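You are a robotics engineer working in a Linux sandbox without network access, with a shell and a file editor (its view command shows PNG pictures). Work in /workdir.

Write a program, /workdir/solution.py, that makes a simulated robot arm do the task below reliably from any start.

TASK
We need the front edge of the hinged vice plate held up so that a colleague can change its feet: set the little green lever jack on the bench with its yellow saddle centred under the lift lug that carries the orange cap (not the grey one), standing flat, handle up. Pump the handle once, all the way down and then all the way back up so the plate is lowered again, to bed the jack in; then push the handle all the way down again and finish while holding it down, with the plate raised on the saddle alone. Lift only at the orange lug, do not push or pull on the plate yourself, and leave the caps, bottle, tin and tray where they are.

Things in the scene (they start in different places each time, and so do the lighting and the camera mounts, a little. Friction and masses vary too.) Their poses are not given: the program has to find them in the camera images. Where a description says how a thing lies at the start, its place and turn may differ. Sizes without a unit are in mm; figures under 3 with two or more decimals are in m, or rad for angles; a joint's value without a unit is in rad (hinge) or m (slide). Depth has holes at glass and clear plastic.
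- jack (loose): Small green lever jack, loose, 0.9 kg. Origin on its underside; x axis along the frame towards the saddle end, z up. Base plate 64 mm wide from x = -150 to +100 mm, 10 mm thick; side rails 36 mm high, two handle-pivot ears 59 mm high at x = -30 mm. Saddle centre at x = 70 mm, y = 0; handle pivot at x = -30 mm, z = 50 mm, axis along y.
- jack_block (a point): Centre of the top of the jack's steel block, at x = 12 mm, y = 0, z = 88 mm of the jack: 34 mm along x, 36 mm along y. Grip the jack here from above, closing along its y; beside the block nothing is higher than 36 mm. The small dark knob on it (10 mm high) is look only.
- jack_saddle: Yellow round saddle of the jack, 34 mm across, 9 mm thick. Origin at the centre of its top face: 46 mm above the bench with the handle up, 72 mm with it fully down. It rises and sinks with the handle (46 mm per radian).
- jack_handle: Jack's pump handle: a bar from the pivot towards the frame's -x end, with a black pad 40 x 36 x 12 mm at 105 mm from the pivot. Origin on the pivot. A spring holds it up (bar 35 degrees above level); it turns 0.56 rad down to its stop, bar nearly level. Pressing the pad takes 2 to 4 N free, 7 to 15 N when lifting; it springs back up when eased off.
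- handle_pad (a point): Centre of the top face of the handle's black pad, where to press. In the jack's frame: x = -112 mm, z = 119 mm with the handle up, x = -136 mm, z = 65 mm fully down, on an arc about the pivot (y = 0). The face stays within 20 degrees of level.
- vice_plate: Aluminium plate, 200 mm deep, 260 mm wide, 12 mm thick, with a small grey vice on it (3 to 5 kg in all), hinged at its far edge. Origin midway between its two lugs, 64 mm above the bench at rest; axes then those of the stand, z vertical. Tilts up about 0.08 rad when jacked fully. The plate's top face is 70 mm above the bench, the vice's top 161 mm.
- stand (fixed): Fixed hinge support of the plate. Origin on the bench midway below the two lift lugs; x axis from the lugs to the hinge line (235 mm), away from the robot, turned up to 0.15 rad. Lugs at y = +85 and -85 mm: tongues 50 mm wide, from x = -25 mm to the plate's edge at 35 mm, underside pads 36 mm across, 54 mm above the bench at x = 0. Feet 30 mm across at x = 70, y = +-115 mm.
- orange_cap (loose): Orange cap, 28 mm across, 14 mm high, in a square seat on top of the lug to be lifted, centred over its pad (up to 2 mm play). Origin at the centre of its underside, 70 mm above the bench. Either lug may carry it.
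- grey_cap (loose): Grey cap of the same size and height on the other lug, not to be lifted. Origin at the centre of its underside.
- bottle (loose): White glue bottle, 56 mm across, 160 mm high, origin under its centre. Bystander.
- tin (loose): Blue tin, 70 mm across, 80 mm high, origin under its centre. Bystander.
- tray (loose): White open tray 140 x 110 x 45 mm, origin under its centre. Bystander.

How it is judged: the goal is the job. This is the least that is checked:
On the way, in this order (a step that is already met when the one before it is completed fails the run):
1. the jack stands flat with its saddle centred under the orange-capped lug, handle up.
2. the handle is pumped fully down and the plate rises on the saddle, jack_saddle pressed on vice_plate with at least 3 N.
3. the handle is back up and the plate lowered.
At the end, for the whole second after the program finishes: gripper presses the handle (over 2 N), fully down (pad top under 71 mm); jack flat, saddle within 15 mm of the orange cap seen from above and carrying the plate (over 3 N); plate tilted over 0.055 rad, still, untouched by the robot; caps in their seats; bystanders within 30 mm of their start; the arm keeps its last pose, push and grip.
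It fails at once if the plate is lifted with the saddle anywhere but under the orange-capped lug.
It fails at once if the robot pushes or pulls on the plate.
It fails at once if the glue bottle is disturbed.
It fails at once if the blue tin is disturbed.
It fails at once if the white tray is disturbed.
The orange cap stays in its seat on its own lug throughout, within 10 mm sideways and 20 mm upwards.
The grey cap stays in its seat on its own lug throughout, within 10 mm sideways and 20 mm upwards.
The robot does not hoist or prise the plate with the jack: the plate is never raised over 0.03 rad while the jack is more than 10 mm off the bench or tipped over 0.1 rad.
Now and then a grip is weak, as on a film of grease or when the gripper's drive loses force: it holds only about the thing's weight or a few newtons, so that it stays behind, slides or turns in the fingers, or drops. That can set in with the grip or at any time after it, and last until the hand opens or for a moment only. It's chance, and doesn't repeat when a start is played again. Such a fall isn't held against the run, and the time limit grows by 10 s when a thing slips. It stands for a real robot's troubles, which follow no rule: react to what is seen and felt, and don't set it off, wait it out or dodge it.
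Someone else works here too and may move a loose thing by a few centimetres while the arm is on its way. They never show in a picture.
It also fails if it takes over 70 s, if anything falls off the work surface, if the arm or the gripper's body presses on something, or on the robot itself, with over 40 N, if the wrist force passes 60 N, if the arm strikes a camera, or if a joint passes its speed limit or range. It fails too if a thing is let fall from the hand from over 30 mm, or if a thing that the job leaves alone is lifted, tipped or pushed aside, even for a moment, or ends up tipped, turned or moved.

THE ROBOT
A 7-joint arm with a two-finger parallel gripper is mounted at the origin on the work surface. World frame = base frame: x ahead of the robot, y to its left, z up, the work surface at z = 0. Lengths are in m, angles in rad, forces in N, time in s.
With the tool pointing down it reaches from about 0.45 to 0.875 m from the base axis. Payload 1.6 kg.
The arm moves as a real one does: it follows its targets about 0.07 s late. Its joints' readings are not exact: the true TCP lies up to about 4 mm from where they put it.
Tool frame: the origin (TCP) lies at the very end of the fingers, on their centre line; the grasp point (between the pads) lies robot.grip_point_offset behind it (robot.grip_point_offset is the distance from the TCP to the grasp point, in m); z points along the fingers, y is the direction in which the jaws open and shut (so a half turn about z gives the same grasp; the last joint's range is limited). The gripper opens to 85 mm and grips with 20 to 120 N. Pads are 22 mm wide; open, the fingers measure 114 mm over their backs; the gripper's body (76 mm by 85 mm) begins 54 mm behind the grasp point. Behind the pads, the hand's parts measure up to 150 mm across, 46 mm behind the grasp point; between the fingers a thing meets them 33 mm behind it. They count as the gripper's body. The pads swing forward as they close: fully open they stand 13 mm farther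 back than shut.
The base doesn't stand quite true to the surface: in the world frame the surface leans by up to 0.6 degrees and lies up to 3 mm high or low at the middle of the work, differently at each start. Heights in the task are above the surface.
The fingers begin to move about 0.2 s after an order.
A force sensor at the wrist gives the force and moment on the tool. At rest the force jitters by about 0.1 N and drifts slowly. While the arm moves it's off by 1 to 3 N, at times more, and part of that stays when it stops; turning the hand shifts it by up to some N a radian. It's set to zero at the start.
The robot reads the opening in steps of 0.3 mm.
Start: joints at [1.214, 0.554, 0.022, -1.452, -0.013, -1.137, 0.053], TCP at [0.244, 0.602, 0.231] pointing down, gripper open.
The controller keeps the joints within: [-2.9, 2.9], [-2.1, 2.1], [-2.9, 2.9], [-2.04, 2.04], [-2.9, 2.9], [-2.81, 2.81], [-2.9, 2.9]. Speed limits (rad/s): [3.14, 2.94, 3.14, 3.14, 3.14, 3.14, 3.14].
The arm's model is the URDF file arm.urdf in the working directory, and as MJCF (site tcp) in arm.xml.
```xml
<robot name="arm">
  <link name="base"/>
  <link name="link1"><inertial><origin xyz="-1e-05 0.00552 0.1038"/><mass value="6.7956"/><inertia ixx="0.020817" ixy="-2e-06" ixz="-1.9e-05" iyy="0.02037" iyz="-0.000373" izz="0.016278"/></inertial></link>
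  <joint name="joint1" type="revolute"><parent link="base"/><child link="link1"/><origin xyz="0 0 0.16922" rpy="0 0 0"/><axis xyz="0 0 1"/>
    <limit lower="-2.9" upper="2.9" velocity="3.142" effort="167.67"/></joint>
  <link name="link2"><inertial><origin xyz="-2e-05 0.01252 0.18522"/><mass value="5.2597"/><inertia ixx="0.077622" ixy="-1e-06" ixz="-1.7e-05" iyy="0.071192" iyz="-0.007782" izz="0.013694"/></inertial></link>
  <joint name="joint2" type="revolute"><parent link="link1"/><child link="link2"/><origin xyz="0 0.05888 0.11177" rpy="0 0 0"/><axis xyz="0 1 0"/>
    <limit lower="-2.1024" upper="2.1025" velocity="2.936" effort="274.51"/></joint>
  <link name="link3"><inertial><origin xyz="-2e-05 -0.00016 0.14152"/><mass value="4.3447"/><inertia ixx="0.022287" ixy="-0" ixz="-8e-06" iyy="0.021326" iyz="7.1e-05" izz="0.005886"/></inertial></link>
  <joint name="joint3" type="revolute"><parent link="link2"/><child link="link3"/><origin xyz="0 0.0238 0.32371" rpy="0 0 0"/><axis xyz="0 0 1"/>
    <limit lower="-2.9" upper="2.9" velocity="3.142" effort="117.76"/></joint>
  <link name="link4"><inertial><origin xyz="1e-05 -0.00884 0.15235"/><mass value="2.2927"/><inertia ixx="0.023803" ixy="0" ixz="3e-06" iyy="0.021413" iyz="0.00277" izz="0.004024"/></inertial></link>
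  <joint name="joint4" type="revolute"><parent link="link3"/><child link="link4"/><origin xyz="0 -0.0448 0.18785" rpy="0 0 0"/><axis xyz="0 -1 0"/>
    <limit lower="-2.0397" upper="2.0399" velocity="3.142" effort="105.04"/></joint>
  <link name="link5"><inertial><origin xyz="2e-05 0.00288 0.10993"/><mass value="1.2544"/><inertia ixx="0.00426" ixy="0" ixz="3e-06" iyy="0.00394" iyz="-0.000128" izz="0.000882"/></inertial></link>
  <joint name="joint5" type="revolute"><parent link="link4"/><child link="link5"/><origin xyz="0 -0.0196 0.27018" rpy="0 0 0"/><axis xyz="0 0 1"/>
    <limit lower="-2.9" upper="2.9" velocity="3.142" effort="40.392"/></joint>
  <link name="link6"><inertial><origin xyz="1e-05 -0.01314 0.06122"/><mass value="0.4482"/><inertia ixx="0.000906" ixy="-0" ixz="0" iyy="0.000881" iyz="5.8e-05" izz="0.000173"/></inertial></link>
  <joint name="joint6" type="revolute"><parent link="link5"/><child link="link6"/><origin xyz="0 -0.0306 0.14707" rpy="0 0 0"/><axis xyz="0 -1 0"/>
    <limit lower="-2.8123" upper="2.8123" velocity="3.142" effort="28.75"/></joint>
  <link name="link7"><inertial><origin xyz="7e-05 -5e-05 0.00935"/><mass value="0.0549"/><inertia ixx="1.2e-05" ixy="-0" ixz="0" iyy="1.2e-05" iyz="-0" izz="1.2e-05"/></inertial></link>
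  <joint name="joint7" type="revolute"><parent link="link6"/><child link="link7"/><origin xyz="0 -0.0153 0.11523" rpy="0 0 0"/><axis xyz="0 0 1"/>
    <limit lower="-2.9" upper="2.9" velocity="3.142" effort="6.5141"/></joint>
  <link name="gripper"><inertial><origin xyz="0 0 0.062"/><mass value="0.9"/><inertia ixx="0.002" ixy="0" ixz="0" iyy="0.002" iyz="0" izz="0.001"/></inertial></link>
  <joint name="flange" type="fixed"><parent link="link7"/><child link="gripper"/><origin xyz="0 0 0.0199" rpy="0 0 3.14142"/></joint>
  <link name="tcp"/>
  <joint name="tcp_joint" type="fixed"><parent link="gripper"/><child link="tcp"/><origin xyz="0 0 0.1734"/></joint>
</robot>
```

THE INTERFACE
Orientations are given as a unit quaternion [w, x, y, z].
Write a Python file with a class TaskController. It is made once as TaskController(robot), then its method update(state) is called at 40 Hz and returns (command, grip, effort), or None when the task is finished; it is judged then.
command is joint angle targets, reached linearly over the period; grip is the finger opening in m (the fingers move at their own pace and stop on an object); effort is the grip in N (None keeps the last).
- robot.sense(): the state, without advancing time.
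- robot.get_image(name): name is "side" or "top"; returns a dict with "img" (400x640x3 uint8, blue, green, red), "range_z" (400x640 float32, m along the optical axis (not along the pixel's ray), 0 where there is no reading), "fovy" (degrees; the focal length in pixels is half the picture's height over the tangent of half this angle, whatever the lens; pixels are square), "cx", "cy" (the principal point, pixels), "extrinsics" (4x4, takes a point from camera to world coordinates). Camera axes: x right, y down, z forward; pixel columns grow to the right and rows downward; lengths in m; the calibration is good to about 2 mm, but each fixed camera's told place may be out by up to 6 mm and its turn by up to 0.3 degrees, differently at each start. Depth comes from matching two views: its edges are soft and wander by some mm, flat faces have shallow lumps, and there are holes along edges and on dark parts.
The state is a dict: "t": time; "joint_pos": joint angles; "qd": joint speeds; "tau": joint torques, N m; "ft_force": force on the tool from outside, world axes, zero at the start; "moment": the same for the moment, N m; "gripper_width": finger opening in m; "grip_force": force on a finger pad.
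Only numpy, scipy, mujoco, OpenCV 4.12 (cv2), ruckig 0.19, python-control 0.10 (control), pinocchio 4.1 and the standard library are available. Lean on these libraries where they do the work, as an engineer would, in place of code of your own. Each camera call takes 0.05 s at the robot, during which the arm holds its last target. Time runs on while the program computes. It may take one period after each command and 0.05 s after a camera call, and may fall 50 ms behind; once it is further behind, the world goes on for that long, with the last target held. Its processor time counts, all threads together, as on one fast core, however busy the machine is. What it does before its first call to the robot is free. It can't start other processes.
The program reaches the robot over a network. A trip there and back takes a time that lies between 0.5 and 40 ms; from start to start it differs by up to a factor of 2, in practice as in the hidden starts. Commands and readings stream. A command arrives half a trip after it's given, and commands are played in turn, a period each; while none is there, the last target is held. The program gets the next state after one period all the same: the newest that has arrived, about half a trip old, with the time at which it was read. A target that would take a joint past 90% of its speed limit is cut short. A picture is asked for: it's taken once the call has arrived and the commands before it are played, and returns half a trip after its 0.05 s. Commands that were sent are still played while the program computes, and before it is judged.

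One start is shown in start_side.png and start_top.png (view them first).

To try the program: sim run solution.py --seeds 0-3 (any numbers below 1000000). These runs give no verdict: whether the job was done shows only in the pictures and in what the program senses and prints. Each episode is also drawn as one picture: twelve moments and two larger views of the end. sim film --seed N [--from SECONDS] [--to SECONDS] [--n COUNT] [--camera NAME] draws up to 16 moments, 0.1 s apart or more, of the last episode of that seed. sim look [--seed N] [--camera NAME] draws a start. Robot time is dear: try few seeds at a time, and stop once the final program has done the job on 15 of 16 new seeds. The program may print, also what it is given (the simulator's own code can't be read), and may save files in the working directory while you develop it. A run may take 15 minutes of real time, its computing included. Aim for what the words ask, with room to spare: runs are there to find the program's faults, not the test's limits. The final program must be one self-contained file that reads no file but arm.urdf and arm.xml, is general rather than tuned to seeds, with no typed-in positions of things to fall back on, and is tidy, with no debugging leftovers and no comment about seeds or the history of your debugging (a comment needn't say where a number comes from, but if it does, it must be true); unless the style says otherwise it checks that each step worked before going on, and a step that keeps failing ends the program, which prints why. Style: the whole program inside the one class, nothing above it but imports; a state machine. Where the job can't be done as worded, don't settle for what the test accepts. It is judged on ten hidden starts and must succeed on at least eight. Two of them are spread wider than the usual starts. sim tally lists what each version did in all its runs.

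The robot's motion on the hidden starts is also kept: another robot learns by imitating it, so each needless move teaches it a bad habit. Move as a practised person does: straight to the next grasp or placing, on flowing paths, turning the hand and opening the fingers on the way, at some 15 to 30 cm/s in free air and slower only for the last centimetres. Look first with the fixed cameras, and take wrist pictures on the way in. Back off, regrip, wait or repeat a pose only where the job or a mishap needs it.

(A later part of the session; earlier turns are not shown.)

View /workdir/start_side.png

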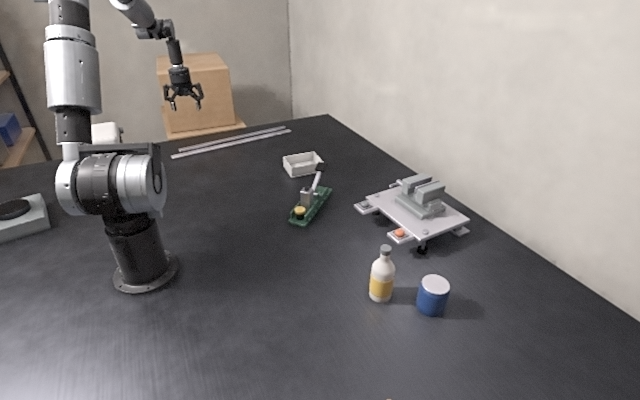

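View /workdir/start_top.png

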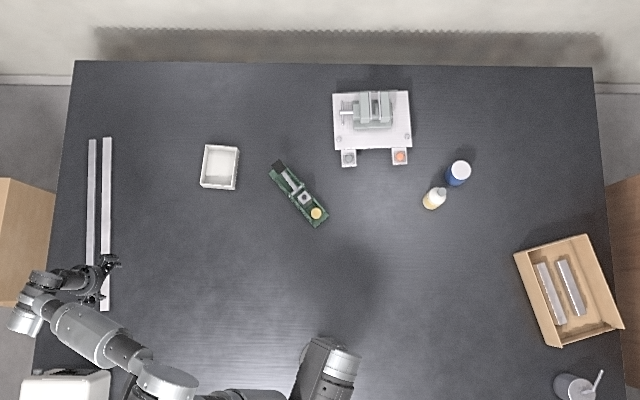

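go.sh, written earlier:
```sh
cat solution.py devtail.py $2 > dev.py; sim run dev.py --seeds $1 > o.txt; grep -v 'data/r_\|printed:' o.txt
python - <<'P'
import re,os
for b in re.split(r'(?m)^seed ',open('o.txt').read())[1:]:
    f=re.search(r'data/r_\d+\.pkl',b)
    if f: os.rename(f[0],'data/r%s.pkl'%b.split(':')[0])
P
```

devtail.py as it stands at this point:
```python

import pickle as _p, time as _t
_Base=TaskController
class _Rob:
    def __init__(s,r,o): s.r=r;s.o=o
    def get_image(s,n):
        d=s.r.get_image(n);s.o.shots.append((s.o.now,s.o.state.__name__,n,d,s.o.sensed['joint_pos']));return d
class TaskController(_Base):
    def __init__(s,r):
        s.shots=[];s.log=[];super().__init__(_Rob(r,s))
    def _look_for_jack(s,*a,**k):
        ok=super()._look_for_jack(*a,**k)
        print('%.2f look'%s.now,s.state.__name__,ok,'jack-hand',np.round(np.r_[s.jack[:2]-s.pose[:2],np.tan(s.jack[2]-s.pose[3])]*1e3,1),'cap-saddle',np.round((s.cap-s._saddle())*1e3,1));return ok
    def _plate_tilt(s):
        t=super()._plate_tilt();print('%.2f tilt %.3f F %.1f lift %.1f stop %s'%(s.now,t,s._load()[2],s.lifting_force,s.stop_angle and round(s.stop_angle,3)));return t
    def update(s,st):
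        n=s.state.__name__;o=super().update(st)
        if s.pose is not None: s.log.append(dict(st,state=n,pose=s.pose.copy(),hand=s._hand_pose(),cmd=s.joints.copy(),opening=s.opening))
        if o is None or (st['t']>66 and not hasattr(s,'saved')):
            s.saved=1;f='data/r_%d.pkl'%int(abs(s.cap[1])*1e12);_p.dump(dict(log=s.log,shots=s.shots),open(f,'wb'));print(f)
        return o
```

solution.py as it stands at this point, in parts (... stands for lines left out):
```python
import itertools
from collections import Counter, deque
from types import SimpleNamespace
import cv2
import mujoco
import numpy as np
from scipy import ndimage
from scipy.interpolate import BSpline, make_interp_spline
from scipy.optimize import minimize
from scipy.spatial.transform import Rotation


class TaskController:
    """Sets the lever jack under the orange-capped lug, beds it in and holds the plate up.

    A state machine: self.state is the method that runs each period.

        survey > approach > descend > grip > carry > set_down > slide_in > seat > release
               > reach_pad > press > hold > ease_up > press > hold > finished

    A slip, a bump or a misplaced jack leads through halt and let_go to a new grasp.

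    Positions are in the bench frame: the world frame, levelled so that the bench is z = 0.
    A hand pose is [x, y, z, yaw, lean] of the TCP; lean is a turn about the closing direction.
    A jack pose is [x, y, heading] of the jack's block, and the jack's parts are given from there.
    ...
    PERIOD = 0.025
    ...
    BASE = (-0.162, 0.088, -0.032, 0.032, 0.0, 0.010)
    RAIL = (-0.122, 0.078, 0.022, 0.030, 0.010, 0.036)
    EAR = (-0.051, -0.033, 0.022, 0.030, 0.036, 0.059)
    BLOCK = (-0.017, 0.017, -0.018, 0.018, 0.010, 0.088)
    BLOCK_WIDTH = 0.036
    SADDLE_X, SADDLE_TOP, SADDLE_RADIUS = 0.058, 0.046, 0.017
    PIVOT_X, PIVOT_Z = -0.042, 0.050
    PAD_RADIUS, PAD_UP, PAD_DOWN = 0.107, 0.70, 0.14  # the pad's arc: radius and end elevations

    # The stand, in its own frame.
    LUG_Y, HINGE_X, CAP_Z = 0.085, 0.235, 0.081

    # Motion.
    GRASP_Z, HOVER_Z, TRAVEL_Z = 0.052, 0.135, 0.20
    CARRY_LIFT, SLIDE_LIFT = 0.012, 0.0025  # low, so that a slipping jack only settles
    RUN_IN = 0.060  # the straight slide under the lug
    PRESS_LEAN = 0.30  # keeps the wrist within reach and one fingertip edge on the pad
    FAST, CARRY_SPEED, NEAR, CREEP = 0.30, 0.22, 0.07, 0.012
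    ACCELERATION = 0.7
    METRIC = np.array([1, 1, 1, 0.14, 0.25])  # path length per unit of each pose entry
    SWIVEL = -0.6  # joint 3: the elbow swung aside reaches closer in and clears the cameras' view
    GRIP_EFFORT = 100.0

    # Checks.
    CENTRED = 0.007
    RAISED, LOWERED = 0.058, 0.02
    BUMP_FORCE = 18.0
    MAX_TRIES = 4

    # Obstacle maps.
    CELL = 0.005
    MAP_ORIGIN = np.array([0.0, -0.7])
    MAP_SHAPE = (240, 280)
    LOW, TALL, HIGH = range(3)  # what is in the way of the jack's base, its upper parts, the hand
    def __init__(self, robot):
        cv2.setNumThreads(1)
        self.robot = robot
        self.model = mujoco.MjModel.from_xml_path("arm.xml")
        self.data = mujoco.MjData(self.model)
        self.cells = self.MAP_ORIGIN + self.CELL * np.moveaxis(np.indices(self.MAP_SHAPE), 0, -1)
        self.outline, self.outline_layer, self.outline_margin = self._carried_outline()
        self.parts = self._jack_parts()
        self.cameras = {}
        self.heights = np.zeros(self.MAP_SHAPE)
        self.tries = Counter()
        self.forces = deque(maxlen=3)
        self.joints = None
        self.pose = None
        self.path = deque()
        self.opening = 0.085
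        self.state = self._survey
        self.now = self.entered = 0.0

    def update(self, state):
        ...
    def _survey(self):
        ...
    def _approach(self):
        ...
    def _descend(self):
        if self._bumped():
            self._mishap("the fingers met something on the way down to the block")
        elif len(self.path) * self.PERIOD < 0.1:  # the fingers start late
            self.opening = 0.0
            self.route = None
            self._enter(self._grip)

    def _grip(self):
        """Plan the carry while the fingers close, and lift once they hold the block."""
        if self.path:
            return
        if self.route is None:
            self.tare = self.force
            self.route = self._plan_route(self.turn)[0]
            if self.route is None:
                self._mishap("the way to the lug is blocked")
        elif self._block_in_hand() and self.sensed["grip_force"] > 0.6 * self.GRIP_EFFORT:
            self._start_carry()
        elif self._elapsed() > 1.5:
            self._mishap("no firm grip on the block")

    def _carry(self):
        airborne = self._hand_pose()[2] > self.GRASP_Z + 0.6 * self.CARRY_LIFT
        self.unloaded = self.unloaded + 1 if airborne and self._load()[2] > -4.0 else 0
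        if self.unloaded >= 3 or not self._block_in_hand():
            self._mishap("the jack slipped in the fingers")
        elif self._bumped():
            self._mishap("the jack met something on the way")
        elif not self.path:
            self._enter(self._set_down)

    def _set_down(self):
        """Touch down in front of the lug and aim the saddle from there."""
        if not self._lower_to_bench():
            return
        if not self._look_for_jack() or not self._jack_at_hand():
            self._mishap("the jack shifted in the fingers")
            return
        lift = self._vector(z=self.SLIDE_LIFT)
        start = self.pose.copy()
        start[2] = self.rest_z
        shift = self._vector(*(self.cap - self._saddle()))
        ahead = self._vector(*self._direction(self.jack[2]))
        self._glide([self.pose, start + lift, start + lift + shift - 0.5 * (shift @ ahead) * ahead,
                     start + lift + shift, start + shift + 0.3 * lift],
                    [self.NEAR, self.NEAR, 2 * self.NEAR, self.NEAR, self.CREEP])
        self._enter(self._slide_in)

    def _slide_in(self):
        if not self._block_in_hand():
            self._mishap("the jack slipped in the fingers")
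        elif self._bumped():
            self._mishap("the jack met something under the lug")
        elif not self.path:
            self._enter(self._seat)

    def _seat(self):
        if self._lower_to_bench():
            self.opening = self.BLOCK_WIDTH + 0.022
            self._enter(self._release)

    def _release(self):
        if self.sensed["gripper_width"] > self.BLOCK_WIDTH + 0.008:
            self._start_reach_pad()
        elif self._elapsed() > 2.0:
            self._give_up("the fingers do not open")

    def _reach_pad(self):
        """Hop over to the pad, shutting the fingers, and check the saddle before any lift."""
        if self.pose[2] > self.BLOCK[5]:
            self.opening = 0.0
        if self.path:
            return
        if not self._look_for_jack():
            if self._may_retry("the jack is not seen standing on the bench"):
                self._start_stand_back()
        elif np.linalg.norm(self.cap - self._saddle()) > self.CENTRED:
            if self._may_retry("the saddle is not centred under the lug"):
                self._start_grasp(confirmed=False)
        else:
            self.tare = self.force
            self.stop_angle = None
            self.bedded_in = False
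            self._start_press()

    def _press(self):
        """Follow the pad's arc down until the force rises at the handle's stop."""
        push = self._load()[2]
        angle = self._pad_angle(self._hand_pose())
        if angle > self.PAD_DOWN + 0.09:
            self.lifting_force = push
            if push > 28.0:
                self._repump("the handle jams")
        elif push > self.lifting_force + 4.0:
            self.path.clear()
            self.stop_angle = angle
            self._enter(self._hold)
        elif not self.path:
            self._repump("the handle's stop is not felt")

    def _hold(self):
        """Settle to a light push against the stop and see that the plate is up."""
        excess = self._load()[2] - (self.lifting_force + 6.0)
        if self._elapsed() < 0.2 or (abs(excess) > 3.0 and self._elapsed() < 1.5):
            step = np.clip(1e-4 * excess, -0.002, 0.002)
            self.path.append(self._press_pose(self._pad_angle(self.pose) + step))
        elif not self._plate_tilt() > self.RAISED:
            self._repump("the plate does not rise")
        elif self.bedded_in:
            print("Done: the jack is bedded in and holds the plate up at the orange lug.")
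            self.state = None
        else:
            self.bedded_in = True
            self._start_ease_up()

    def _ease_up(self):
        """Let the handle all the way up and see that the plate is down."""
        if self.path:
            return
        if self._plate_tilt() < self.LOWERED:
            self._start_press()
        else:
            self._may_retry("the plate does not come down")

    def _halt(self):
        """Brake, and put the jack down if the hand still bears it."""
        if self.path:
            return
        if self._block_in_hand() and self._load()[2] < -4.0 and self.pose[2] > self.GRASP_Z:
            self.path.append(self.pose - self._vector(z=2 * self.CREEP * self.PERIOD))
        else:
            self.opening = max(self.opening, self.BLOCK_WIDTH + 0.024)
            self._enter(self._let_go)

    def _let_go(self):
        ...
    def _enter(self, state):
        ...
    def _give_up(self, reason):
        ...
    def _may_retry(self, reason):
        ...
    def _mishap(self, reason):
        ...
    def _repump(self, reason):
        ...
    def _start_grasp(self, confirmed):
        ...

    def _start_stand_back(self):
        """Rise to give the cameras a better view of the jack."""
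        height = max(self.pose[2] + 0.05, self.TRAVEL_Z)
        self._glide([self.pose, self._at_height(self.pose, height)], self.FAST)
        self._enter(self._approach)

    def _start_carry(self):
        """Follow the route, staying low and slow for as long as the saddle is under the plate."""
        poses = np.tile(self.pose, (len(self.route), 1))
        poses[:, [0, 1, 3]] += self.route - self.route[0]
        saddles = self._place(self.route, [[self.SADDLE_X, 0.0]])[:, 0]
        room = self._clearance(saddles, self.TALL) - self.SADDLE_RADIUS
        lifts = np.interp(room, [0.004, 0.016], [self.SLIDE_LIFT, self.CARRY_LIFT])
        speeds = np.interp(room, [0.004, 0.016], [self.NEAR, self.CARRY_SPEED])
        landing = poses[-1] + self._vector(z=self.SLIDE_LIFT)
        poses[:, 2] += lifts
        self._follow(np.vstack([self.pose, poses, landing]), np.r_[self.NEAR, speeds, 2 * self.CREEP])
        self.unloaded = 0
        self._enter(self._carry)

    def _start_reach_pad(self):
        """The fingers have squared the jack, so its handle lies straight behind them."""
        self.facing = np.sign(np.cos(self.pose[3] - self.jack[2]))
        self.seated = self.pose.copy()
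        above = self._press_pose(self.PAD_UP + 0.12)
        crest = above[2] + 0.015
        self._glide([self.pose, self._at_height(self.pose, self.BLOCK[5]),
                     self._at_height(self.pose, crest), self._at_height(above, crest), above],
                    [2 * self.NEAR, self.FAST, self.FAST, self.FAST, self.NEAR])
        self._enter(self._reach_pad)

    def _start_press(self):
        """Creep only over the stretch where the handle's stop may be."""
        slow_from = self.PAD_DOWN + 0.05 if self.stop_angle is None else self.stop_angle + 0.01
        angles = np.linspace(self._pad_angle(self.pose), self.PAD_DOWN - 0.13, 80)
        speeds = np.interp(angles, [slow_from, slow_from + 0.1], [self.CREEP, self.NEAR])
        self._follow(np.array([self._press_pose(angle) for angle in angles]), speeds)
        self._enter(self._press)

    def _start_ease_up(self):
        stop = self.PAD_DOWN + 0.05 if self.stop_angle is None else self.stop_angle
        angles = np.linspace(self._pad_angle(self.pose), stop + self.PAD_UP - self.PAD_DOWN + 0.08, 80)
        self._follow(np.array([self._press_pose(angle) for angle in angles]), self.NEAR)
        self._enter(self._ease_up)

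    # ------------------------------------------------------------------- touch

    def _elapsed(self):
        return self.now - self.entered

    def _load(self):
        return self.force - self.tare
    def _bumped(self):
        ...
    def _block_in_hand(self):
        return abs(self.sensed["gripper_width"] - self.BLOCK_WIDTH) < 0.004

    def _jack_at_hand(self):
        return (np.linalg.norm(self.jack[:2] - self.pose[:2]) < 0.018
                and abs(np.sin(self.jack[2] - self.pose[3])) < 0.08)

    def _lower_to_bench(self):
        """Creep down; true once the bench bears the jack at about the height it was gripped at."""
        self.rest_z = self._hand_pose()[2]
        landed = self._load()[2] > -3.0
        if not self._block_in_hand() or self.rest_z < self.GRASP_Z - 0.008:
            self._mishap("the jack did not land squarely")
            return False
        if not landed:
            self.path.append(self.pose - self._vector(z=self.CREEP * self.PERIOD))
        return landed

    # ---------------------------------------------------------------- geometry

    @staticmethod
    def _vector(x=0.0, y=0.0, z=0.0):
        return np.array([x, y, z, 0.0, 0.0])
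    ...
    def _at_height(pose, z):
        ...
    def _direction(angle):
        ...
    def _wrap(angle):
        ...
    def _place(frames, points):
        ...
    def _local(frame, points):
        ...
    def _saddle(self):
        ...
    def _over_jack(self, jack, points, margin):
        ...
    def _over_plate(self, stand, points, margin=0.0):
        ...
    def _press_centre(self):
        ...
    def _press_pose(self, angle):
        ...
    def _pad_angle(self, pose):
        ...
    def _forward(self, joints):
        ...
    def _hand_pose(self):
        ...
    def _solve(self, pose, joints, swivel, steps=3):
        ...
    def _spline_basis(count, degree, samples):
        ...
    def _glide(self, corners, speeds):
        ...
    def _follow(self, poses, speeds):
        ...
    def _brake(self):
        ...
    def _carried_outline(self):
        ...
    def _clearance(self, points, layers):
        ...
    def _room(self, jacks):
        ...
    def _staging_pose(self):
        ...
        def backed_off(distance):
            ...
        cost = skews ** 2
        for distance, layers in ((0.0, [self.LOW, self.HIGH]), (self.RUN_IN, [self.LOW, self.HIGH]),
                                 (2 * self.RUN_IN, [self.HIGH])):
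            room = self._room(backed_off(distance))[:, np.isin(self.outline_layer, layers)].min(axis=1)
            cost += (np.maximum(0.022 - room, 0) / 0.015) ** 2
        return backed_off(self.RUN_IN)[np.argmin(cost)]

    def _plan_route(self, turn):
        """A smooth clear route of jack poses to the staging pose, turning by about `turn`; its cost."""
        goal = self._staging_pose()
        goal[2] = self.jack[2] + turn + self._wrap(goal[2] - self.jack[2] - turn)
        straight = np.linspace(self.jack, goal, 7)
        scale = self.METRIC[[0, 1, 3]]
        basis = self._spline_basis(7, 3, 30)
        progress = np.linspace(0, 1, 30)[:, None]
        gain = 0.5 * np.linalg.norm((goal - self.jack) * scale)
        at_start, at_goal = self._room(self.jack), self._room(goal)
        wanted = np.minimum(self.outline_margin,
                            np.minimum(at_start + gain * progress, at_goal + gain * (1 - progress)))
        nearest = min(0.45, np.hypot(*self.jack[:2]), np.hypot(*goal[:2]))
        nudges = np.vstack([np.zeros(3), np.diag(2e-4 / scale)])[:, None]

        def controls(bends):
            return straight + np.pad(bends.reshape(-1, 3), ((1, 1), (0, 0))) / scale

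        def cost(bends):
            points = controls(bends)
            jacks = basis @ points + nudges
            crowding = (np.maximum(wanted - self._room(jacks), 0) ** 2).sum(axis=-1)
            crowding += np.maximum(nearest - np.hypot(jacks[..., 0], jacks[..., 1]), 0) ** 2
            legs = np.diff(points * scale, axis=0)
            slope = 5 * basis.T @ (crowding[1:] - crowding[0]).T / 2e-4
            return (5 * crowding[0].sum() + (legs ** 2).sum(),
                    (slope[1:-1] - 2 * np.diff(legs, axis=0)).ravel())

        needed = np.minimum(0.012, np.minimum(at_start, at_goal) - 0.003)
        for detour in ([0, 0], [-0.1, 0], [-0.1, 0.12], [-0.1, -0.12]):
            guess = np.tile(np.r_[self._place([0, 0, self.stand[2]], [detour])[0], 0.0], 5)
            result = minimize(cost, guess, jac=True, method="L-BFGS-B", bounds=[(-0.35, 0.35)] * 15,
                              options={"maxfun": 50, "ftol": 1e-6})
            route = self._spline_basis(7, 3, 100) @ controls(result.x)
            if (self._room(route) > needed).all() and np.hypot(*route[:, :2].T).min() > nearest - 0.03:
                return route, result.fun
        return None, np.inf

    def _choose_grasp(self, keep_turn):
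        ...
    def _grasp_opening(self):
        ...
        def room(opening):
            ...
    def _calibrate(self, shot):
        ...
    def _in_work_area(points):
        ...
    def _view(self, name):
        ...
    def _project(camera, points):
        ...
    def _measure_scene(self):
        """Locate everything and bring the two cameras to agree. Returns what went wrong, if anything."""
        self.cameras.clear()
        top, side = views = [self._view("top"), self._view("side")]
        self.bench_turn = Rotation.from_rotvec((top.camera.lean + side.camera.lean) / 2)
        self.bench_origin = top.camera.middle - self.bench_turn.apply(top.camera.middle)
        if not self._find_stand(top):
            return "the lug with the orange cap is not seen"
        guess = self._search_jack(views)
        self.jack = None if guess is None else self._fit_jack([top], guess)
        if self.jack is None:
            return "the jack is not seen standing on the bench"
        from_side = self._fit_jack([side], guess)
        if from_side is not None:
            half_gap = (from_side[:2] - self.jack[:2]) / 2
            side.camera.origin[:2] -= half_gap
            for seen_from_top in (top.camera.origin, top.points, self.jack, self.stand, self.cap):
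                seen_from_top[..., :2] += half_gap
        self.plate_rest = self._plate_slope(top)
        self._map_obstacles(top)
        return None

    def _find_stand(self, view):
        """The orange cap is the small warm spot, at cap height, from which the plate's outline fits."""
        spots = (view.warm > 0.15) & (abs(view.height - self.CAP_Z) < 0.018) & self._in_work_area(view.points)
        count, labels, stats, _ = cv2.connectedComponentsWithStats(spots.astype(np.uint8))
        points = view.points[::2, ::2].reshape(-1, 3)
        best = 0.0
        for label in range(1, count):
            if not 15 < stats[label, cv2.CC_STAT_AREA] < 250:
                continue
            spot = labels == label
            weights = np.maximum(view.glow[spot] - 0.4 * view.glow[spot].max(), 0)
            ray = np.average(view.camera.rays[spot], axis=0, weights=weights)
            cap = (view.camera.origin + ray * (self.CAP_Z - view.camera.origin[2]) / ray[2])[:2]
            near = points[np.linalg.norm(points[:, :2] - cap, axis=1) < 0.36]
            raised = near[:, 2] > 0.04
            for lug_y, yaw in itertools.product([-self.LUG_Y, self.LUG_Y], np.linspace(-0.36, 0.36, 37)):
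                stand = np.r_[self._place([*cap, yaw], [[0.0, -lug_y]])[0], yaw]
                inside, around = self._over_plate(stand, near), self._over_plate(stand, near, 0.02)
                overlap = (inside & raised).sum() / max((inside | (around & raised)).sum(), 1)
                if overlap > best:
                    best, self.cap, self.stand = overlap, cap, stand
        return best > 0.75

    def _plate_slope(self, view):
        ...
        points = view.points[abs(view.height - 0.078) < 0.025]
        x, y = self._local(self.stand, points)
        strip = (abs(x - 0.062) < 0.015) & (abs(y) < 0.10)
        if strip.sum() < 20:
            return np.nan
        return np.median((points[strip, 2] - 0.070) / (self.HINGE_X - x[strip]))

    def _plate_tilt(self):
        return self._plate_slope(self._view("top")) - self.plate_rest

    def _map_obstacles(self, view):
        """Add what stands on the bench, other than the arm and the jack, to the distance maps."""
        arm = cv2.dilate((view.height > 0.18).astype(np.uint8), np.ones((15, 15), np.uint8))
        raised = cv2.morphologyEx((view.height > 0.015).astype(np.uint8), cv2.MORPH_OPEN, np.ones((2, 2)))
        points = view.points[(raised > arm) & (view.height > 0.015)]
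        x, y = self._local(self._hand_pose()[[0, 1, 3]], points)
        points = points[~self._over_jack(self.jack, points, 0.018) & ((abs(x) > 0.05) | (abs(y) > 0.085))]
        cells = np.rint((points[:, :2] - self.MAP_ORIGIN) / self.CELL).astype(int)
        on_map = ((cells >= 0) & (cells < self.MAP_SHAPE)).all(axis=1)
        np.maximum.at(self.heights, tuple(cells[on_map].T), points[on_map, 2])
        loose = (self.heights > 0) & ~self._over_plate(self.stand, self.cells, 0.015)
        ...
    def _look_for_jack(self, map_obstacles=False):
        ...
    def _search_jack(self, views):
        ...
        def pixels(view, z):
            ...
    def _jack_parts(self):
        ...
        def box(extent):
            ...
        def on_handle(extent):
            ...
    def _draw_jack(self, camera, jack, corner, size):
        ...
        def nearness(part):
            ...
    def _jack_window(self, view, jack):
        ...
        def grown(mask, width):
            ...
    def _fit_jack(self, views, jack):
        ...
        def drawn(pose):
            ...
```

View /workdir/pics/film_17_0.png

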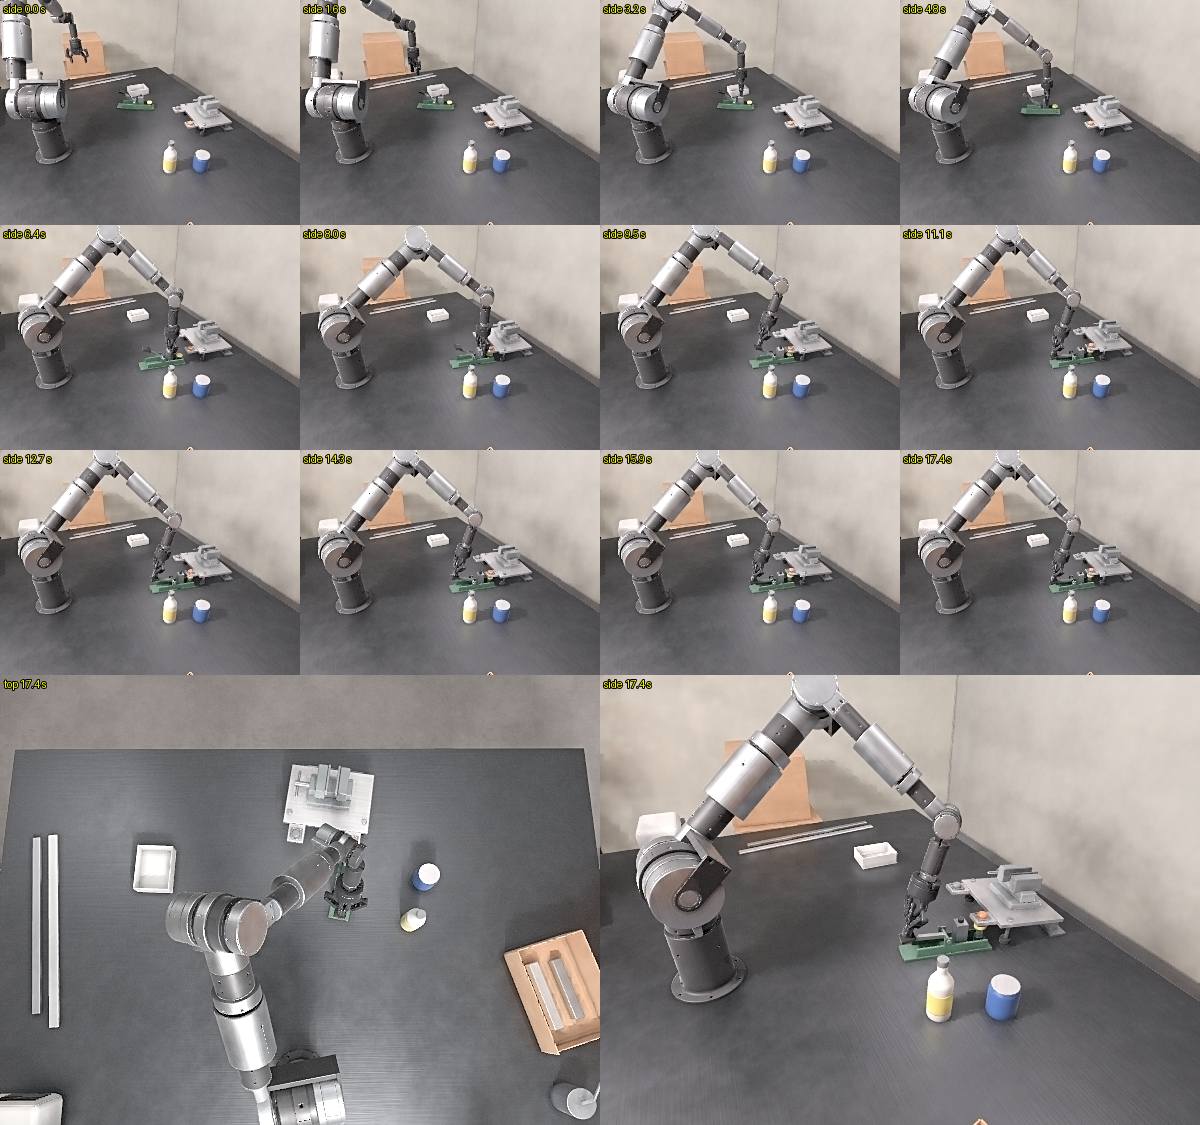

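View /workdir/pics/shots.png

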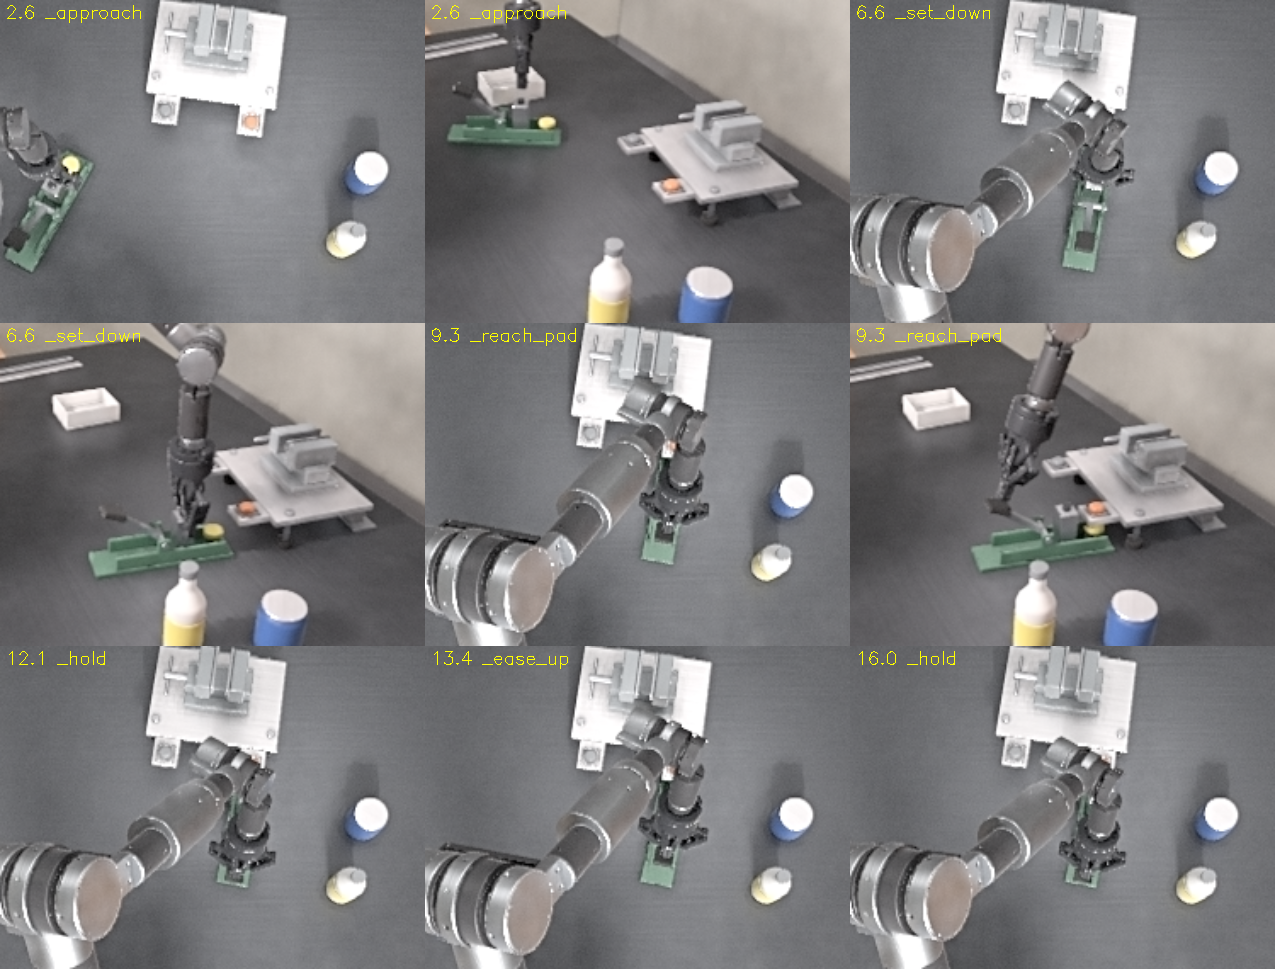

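```bash
cd /workdir; cat > ed.py <<'E'
import re
s=open('solution.py').read()
def rep(a,b):
    global s
    assert s.count(a)==1,(s.count(a),a);s=s.replace(a,b)
def meth(name,new):
    global s
    m=re.search(r'    def %s\(.*?(?=\n    (def |@|# ---))'%name,s,re.S);s=s[:m.start()]+new.strip('\n')+'\n'+s[m.end():]
def save(): open('solution.py','w').write(s)
E
cat > e1.py <<'E'
from ed import *
meth('_grip','''
    def _grip(self):
        """Plan the carry while the fingers close, and lift once they hold the block."""
        if self.path:
            return
        self.loose_periods = self.loose_periods + 1 if self._block_in_hand() else 0
        if self.route is None:
            self.tare = self.force
            self.route = self._plan_route(self.turn)[0]
            if self.route is None:
                self._mishap("the way to the lug is blocked")
        elif self._block_in_hand() and self.sensed["grip_force"] > 0.6 * self.GRIP_EFFORT:
            if self._lined_up():
                self._start_slide()
            else:
                self._start_carry()
        elif self.loose_periods > 12 or self._elapsed() > 1.5:
            self._mishap("no firm grip on the block")
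''')
meth('_carry','''
    def _carry(self):
        """Bring the jack before the lug, feeling for its weight all the way."""
        unloaded = self._load()[2] > -self.BORNE_FORCE
        airborne = self._hand_pose()[2] > self.GRASP_Z + 0.5 * self.CARRY_LIFT
        arriving = len(self.path) * self.PERIOD < 0.2
        self.loose_periods = self.loose_periods + 1 if airborne and unloaded else 0
        if self.loose_periods >= 3 or not self._block_in_hand():
            self._mishap("the jack slipped in the fingers")
        elif self._bumped():
            self._mishap("the jack met something on the way")
        elif not self.path or (arriving and unloaded):
            self.path.clear()
            self._enter(self._set_down)
''')
meth('_set_down','''
    def _set_down(self):
        """Touch down before the lug: the saddle has only 8 mm of headroom under it."""
        if self._lower_to_bench():
            self._start_slide()
''')
meth('_seat','''
    def _seat(self):
        if self._lower_to_bench():
            self.opening = self.RELEASE_OPENING
            self._enter(self._inspect)

    def _inspect(self):
        """Check the saddle while the fingers begin to open."""
        if self._check_centred():
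            self._enter(self._release)
''')
meth('_reach_pad','''
    def _reach_pad(self):
        """Hop over to the pad, shutting the fingers, and see that the jack has stayed put."""
        if self.pose[2] > self.BLOCK[5]:
            self.opening = 0.0
        if self.path or not self._check_centred():
            return
        if abs(np.sin(self.jack[2] - self.pose[3])) < 0.08:
            self.tare = self.force
            self.stop_angle = None
            self.bedded_in = False
            self._start_press()
        elif self._may_retry("the jack has been turned"):
            self._start_grasp(confirmed=False)
''')
meth('_hold','''
    def _hold(self):
        """Settle to a firm push against the stop and see that the plate is up."""
        if self._elapsed() < 0.12:
            return
        push = self._load()[2]
        excess = push - np.clip(push, self.lifting_force + 3.0, self.MAX_PUSH)
        if excess and self._elapsed() < 2.0:
            self.path.append(self._press_pose(self._pad_angle(self.pose) + np.copysign(0.002, excess)))
        elif excess or not self._plate_tilt() > self.RAISED:
            self._repump("the plate is not held up")
        elif self.bedded_in:
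            print("Done: the jack is bedded in and holds the plate up at the orange lug.")
            self.state = None
        else:
            self.bedded_in = True
            self.stop_angle = self._pad_angle(self._hand_pose())
            self._start_ease_up()
''')
rep("            self.stop_angle = angle\n","")
rep("push > 28.0","push > self.MAX_PUSH")
rep("    BUMP_FORCE = 18.0\n","    BORNE_FORCE, BUMP_FORCE, MAX_PUSH = 3.5, 18.0, 32.0\n")
rep("self._load()[2] < -4.0 and","self._load()[2] < -self.BORNE_FORCE and")
rep("max(self.opening, self.BLOCK_WIDTH + 0.024)","max(self.opening, self.RELEASE_OPENING)")
rep("    GRIP_EFFORT = 100.0\n","    GRIP_EFFORT, RELEASE_OPENING = 100.0, 0.058\n")
rep("        self.opening = 0.085\n","        self.opening = 0.085\n        self.loose_periods = 0\n")
meth('_start_carry','''
    def _start_carry(self):
        """Follow the route, staying low and slow for as long as the saddle is under the plate."""
        poses = np.tile(self.pose, (len(self.route), 1))
        poses[:, [0, 1, 3]] += self.route - self.route[0]
        saddles = self._place(self.route, [[self.SADDLE_X, 0.0]])[:, 0]
        room = self._clearance(saddles, self.TALL) - self.SADDLE_RADIUS
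        length = self._lengths(poses)
        free = np.clip((room - 0.004) / 0.012, 0, 1)
        arch = np.sqrt(np.clip(np.minimum(length, length[-1] - length) / 0.02, 0, 1))
        poses[:, 2] += np.interp(np.minimum(free, arch), [0, 1], [self.SLIDE_LIFT, self.CARRY_LIFT])
        speeds = np.interp(free, [0, 1], [self.NEAR, self.CARRY_SPEED])
        self._follow(np.vstack([self.pose, poses]), np.r_[self.NEAR, speeds])
        self.loose_periods = 0
        self._enter(self._carry)

    def _start_slide(self):
        """Aim by the gap seen between saddle and cap, in which the cameras' offsets cancel."""
        if not self._look_for_jack() or not self._jack_at_hand():
            self._mishap("the jack shifted in the fingers")
            return
        self.sensed = self.robot.sense()
        start = self._at_height(self.pose, self._hand_pose()[2] + self.SLIDE_LIFT)
        shift = self._vector(*(self.cap - self._saddle()))
        ahead = self._vector(*self._direction(self.jack[2]))
        self._glide([self.pose, start, start + shift - 0.5 * (shift @ ahead) * ahead, start + shift,
                     start + shift - self._vector(z=0.7 * self.SLIDE_LIFT)],
                    [self.CREEP, self.NEAR, 2 * self.NEAR, self.NEAR, self.CREEP])
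        self._enter(self._slide_in)

    def _check_centred(self):
        """True if the saddle is seen under the cap; otherwise starts putting that right."""
        if not self._look_for_jack():
            if self._may_retry("the jack is not seen standing on the bench"):
                self._start_stand_back()
            return False
        centred = np.linalg.norm(self.cap - self._saddle()) < self.CENTRED
        if not centred and self._may_retry("the saddle is not centred under the lug"):
            self._enter(self._let_go)
        return centred
''')
rep('''        self.seated = self.pose.copy()
''','''        seen_ahead = self._local(self.pose[[0, 1, 3]], self.jack)[0]
        ahead = seen_ahead - np.clip(seen_ahead / 2, -0.004, 0.004)  # the rest is camera error
        self.seated = self.pose + self._vector(*ahead * self._direction(self.pose[3]))
''')
rep("self.PAD_DOWN + 0.05 if self.stop_angle is None else self.stop_angle + 0.01","self.PAD_DOWN + 0.06 if self.stop_angle is None else self.stop_angle + 0.015")
rep("[self.CREEP, self.NEAR])\n        self._follow","[self.CREEP, self.PUMP_SPEED])\n        self._follow")
rep("for angle in angles]), self.NEAR)","for angle in angles]), self.PUMP_SPEED)")
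rep("self.PAD_DOWN + 0.08, 80)","self.PAD_DOWN + 0.11, 80)")
rep("FAST, CARRY_SPEED, NEAR, CREEP = 0.30, 0.22, 0.07, 0.012","FAST, CARRY_SPEED, PUMP_SPEED, NEAR, CREEP = 0.30, 0.22, 0.085, 0.07, 0.012")
meth('_lower_to_bench','''
    def _lower_to_bench(self):
        """Creep down; true once the bench bears the jack at about the height it was gripped at."""
        if not self._block_in_hand() or self.pose[2] < self.GRASP_Z - 0.010:
            self._mishap("the jack did not land squarely")
            return False
        landed = self._load()[2] > -self.BORNE_FORCE
        if not landed:
            self.path.append(self.pose - self._vector(z=self.CREEP * self.PERIOD))
        return landed
''')
meth('_follow','''
    def _lengths(self, poses):
        return np.r_[0.0, np.cumsum(np.linalg.norm(np.diff(poses, axis=0) * self.METRIC, axis=1) + 1e-9)]

    def _follow(self, poses, speeds):
        """Queue one pose a period along a path, from rest to rest, slowing for its bends."""
        length = self._lengths(poses)
        curve = make_interp_spline(length, poses, k=1)
        marks, spacing = np.linspace(0, length[-1], 200, retstep=True)
        bends = np.linalg.norm(np.diff(curve(marks) * self.METRIC, 2, axis=0), axis=1) / spacing ** 2
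        bends = np.clip(ndimage.uniform_filter1d(bends, 5), 1.0, 500.0)
        caps = np.minimum(np.interp(marks, length, np.broadcast_to(speeds, len(poses))),
                          np.pad(np.sqrt(2 * self.ACCELERATION / bends), 1))
        speed = np.sqrt((caps ** 2 + 2 * self.ACCELERATION * abs(marks[:, None] - marks)).min(axis=1))
        times = np.r_[0.0, np.cumsum(2 * spacing / (speed[1:] + speed[:-1]))]
        progress = np.interp(np.arange(-self.PERIOD, times[-1] + 3 * self.PERIOD, self.PERIOD), times, marks)
        self.path = deque(ndimage.uniform_filter1d(curve(progress), 5, axis=0, mode="nearest"))
''')
rep('''    def _plan_route(self, turn):''','''    def _lined_up(self):
        """Whether the jack already stands between the staging pose and the lug."""
        staging = self._staging_pose()
        ahead, aside = self._local(staging, self.jack)
        return ahead > -0.015 and abs(aside) < 0.015 and abs(self._wrap(self.jack[2] - staging[2])) < 0.08

    def _plan_route(self, turn):''')
rep('''            half_gap = (from_side[:2] - self.jack[:2]) / 2
''','''            half_gap = self._camera_gap(side, from_side[:2] - self.jack[:2]) / 2
''')
rep("            side.camera.origin[:2] -= half_gap\n","            for seen_from_side in (side.camera.origin, side.points):\n                seen_from_side[..., :2] -= half_gap\n")
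rep("self.plate_rest = self._plate_slope(top)",'self.plate_rest = {"side": self._plate_slope(side), "top": self._plate_slope(top)}')
meth('_plate_tilt','''
    def _plate_tilt(self):
        """The tilt from rest, by the first camera that sees the plate; nan if neither does."""
        for name, rest in self.plate_rest.items():
            tilt = self._plate_slope(self._view(name)) - rest
            if np.isfinite(tilt):
                break
        return tilt
''')
rep('''            spot = labels == label
            weights = np.maximum(view.glow[spot] - 0.4 * view.glow[spot].max(), 0)
            ray = np.average(view.camera.rays[spot], axis=0, weights=weights)
            cap = (view.camera.origin + ray * (self.CAP_Z - view.camera.origin[2]) / ray[2])[:2]
''','''            cap = self._cap_centre(view, labels == label)
''')
rep('''    def _find_stand(self, view):''','''    def _camera_gap(self, side, gap_at_jack):
        """The side camera's offset from the top one: at the jack and, if in plain view, at the cap."""
        expected = np.r_[self.cap + gap_at_jack, self.CAP_TOP - 0.005]
        u, v = np.rint(self._project(side.camera, expected)).astype(int)
        spot = np.zeros(side.height.shape, bool)
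        spot[v - 7:v + 8, u - 7:u + 8] = True
        hidden = (side.height[spot] > self.CAP_TOP + 0.015).any()
        spot &= side.warm > 0.15
        if hidden or spot.sum() < 30:
            return gap_at_jack
        return (gap_at_jack + self._cap_centre(side, spot) - self.cap) / 2

    def _cap_centre(self, view, spot):
        """Where the cap's pixels put it; the flatter the view, the more of them show its side."""
        weights = np.maximum(view.glow[spot] - 0.4 * view.glow[spot].max(), 0)
        ray = np.average(view.camera.rays[spot], axis=0, weights=weights)
        height = self.CAP_TOP - 0.007 * np.linalg.norm(ray[:2]) / np.linalg.norm(ray)
        return (view.camera.origin + ray * (height - view.camera.origin[2]) / ray[2])[:2]

    def _find_stand(self, view):''')
rep("abs(view.height - self.CAP_Z) < 0.018","abs(view.height - self.CAP_TOP) < 0.02")
rep("LUG_Y, HINGE_X, CAP_Z = 0.085, 0.235, 0.081","LUG_Y, HINGE_X, CAP_TOP = 0.085, 0.235, 0.084")
rep("seat > release\n               > reach_pad","seat > inspect\n               > release > reach_pad")
save()
E
python e1.py && sed -i 's/^    def get_image(s,n):$/    def sense(s): return s.r.sense()\n&/' devtail.py && bash go.sh 1-4
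```

```text
seed 1: ran (15.72 s, 0.05 s of it while the program computed)
  peaks (forces smoothed over 0.04 s; joint_speed as a share of its limit): {'wrist_N': 25.08, 'joint_speed': 0.37}
    2.86 look _approach True jack-hand [ 0.1 -0.1 -9.8] cap-saddle [ 204.3 -210.2]
    6.28 look _set_down True jack-hand [ 1.4  3.  52.7] cap-saddle [60.1 -2.6]
    7.40 look _inspect True jack-hand [ 1.5  0.1 -3.5] cap-saddle [-0.6  6.1]
    9.07 look _reach_pad True jack-hand [123.7  17.8   8.3] cap-saddle [0.7 6. ]
    11.47 tilt 0.073 F 24.9 lift 13.3 stop None
    12.65 tilt -0.001 F 1.5 lift 13.3 stop 0.107
    14.32 tilt 0.082 F 25.7 lift 13.6 stop 0.107
    Done: the jack is bedded in and holds the plate up at the orange lug.
seed 2: ran (16.98 s, 0.05 s of it while the program computed)
  peaks (forces smoothed over 0.04 s; joint_speed as a share of its limit): {'wrist_N': 32.29, 'joint_speed': 0.19}; upsets: ['jack was moved 19 mm at 2.4 s']
    2.89 look _approach True jack-hand [16.3 -8.5  4.8] cap-saddle [-107.5 -315.8]
    6.54 look _set_down True jack-hand [ 1.8  3.  17. ] cap-saddle [ 52.8 -27.9]
    6.7 s: the jack met something under the lug; trying again.
    7.17 look _let_go True jack-hand [ 1.3  2.9 14.9] cap-saddle [ 53.4 -27.6]
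    8.04 look _grip True jack-hand [ 1.3  2.6 22.2] cap-saddle [ 51.6 -31.4]
    9.12 look _inspect True jack-hand [ 0.6  3.1 19.1] cap-saddle [ 0.8 -0.4]
    10.79 look _reach_pad True jack-hand [118.8 -43.6  31.8] cap-saddle [-1.5 -2.7]
    12.89 tilt 0.088 F 25.1 lift 11.9 stop None
    14.07 tilt 0.005 F 0.8 lift 11.9 stop 0.122
    15.59 tilt 0.082 F 25.8 lift 12.7 stop 0.122
    Done: the jack is bedded in and holds the plate up at the orange lug.
seed 3: ran (16.0 s, 0.06 s of it while the program computed)
  peaks (forces smoothed over 0.04 s; joint_speed as a share of its limit): {'wrist_N': 24.81, 'joint_speed': 0.17}; upsets: ['jack was moved 25 mm at 1.9 s']
    2.90 look _approach True jack-hand [-13.7  20.6   4.3] cap-saddle [  31.3 -161.3]
    6.38 look _set_down True jack-hand [ 4.1 -3.6  4.4] cap-saddle [55.9  3.3]
    7.67 look _inspect True jack-hand [  2.   -4.8 -13.3] cap-saddle [2.1 2.2]
    9.35 look _reach_pad True jack-hand [126.4  -5.  -22.1] cap-saddle [2.2 3. ]
    11.87 tilt 0.081 F 24.2 lift 12.0 stop None
    13.05 tilt -0.007 F 0.5 lift 12.0 stop 0.08
    14.61 tilt 0.085 F 24.3 lift 13.1 stop 0.08
    Done: the jack is bedded in and holds the plate up at the orange lug.
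seed 4: ran (16.15 s, 0.05 s of it while the program computed)
  peaks (forces smoothed over 0.04 s; joint_speed as a share of its limit): {'wrist_N': 22.42, 'joint_speed': 0.41}
    2.61 look _approach True jack-hand [-0.4  0.1  2.4] cap-saddle [ 210.7 -187. ]
    6.98 look _set_down True jack-hand [-3.5  0.  40.6] cap-saddle [62.8 -9.6]
    8.18 look _inspect True jack-hand [-4.7 -2.7 20.8] cap-saddle [1.3 3.9]
    9.86 look _reach_pad True jack-hand [122.2 -17.8  24.8] cap-saddle [1.2 3.4]
    11.96 tilt 0.082 F 21.7 lift 10.1 stop None
    13.13 tilt 0.001 F 0.3 lift 10.1 stop 0.136
    14.76 tilt 0.080 F 22.4 lift 10.4 stop 0.136
    Done: the jack is bedded in and holds the plate up at the orange lug.
seed 1 drawn, picture: /workdir/pics/film_21_1.png
seed 2 drawn, picture: /workdir/pics/film_21_2.png
seed 3 drawn, picture: /workdir/pics/film_21_3.png
seed 4 drawn, picture: /workdir/pics/film_21_4.png
4 run
```

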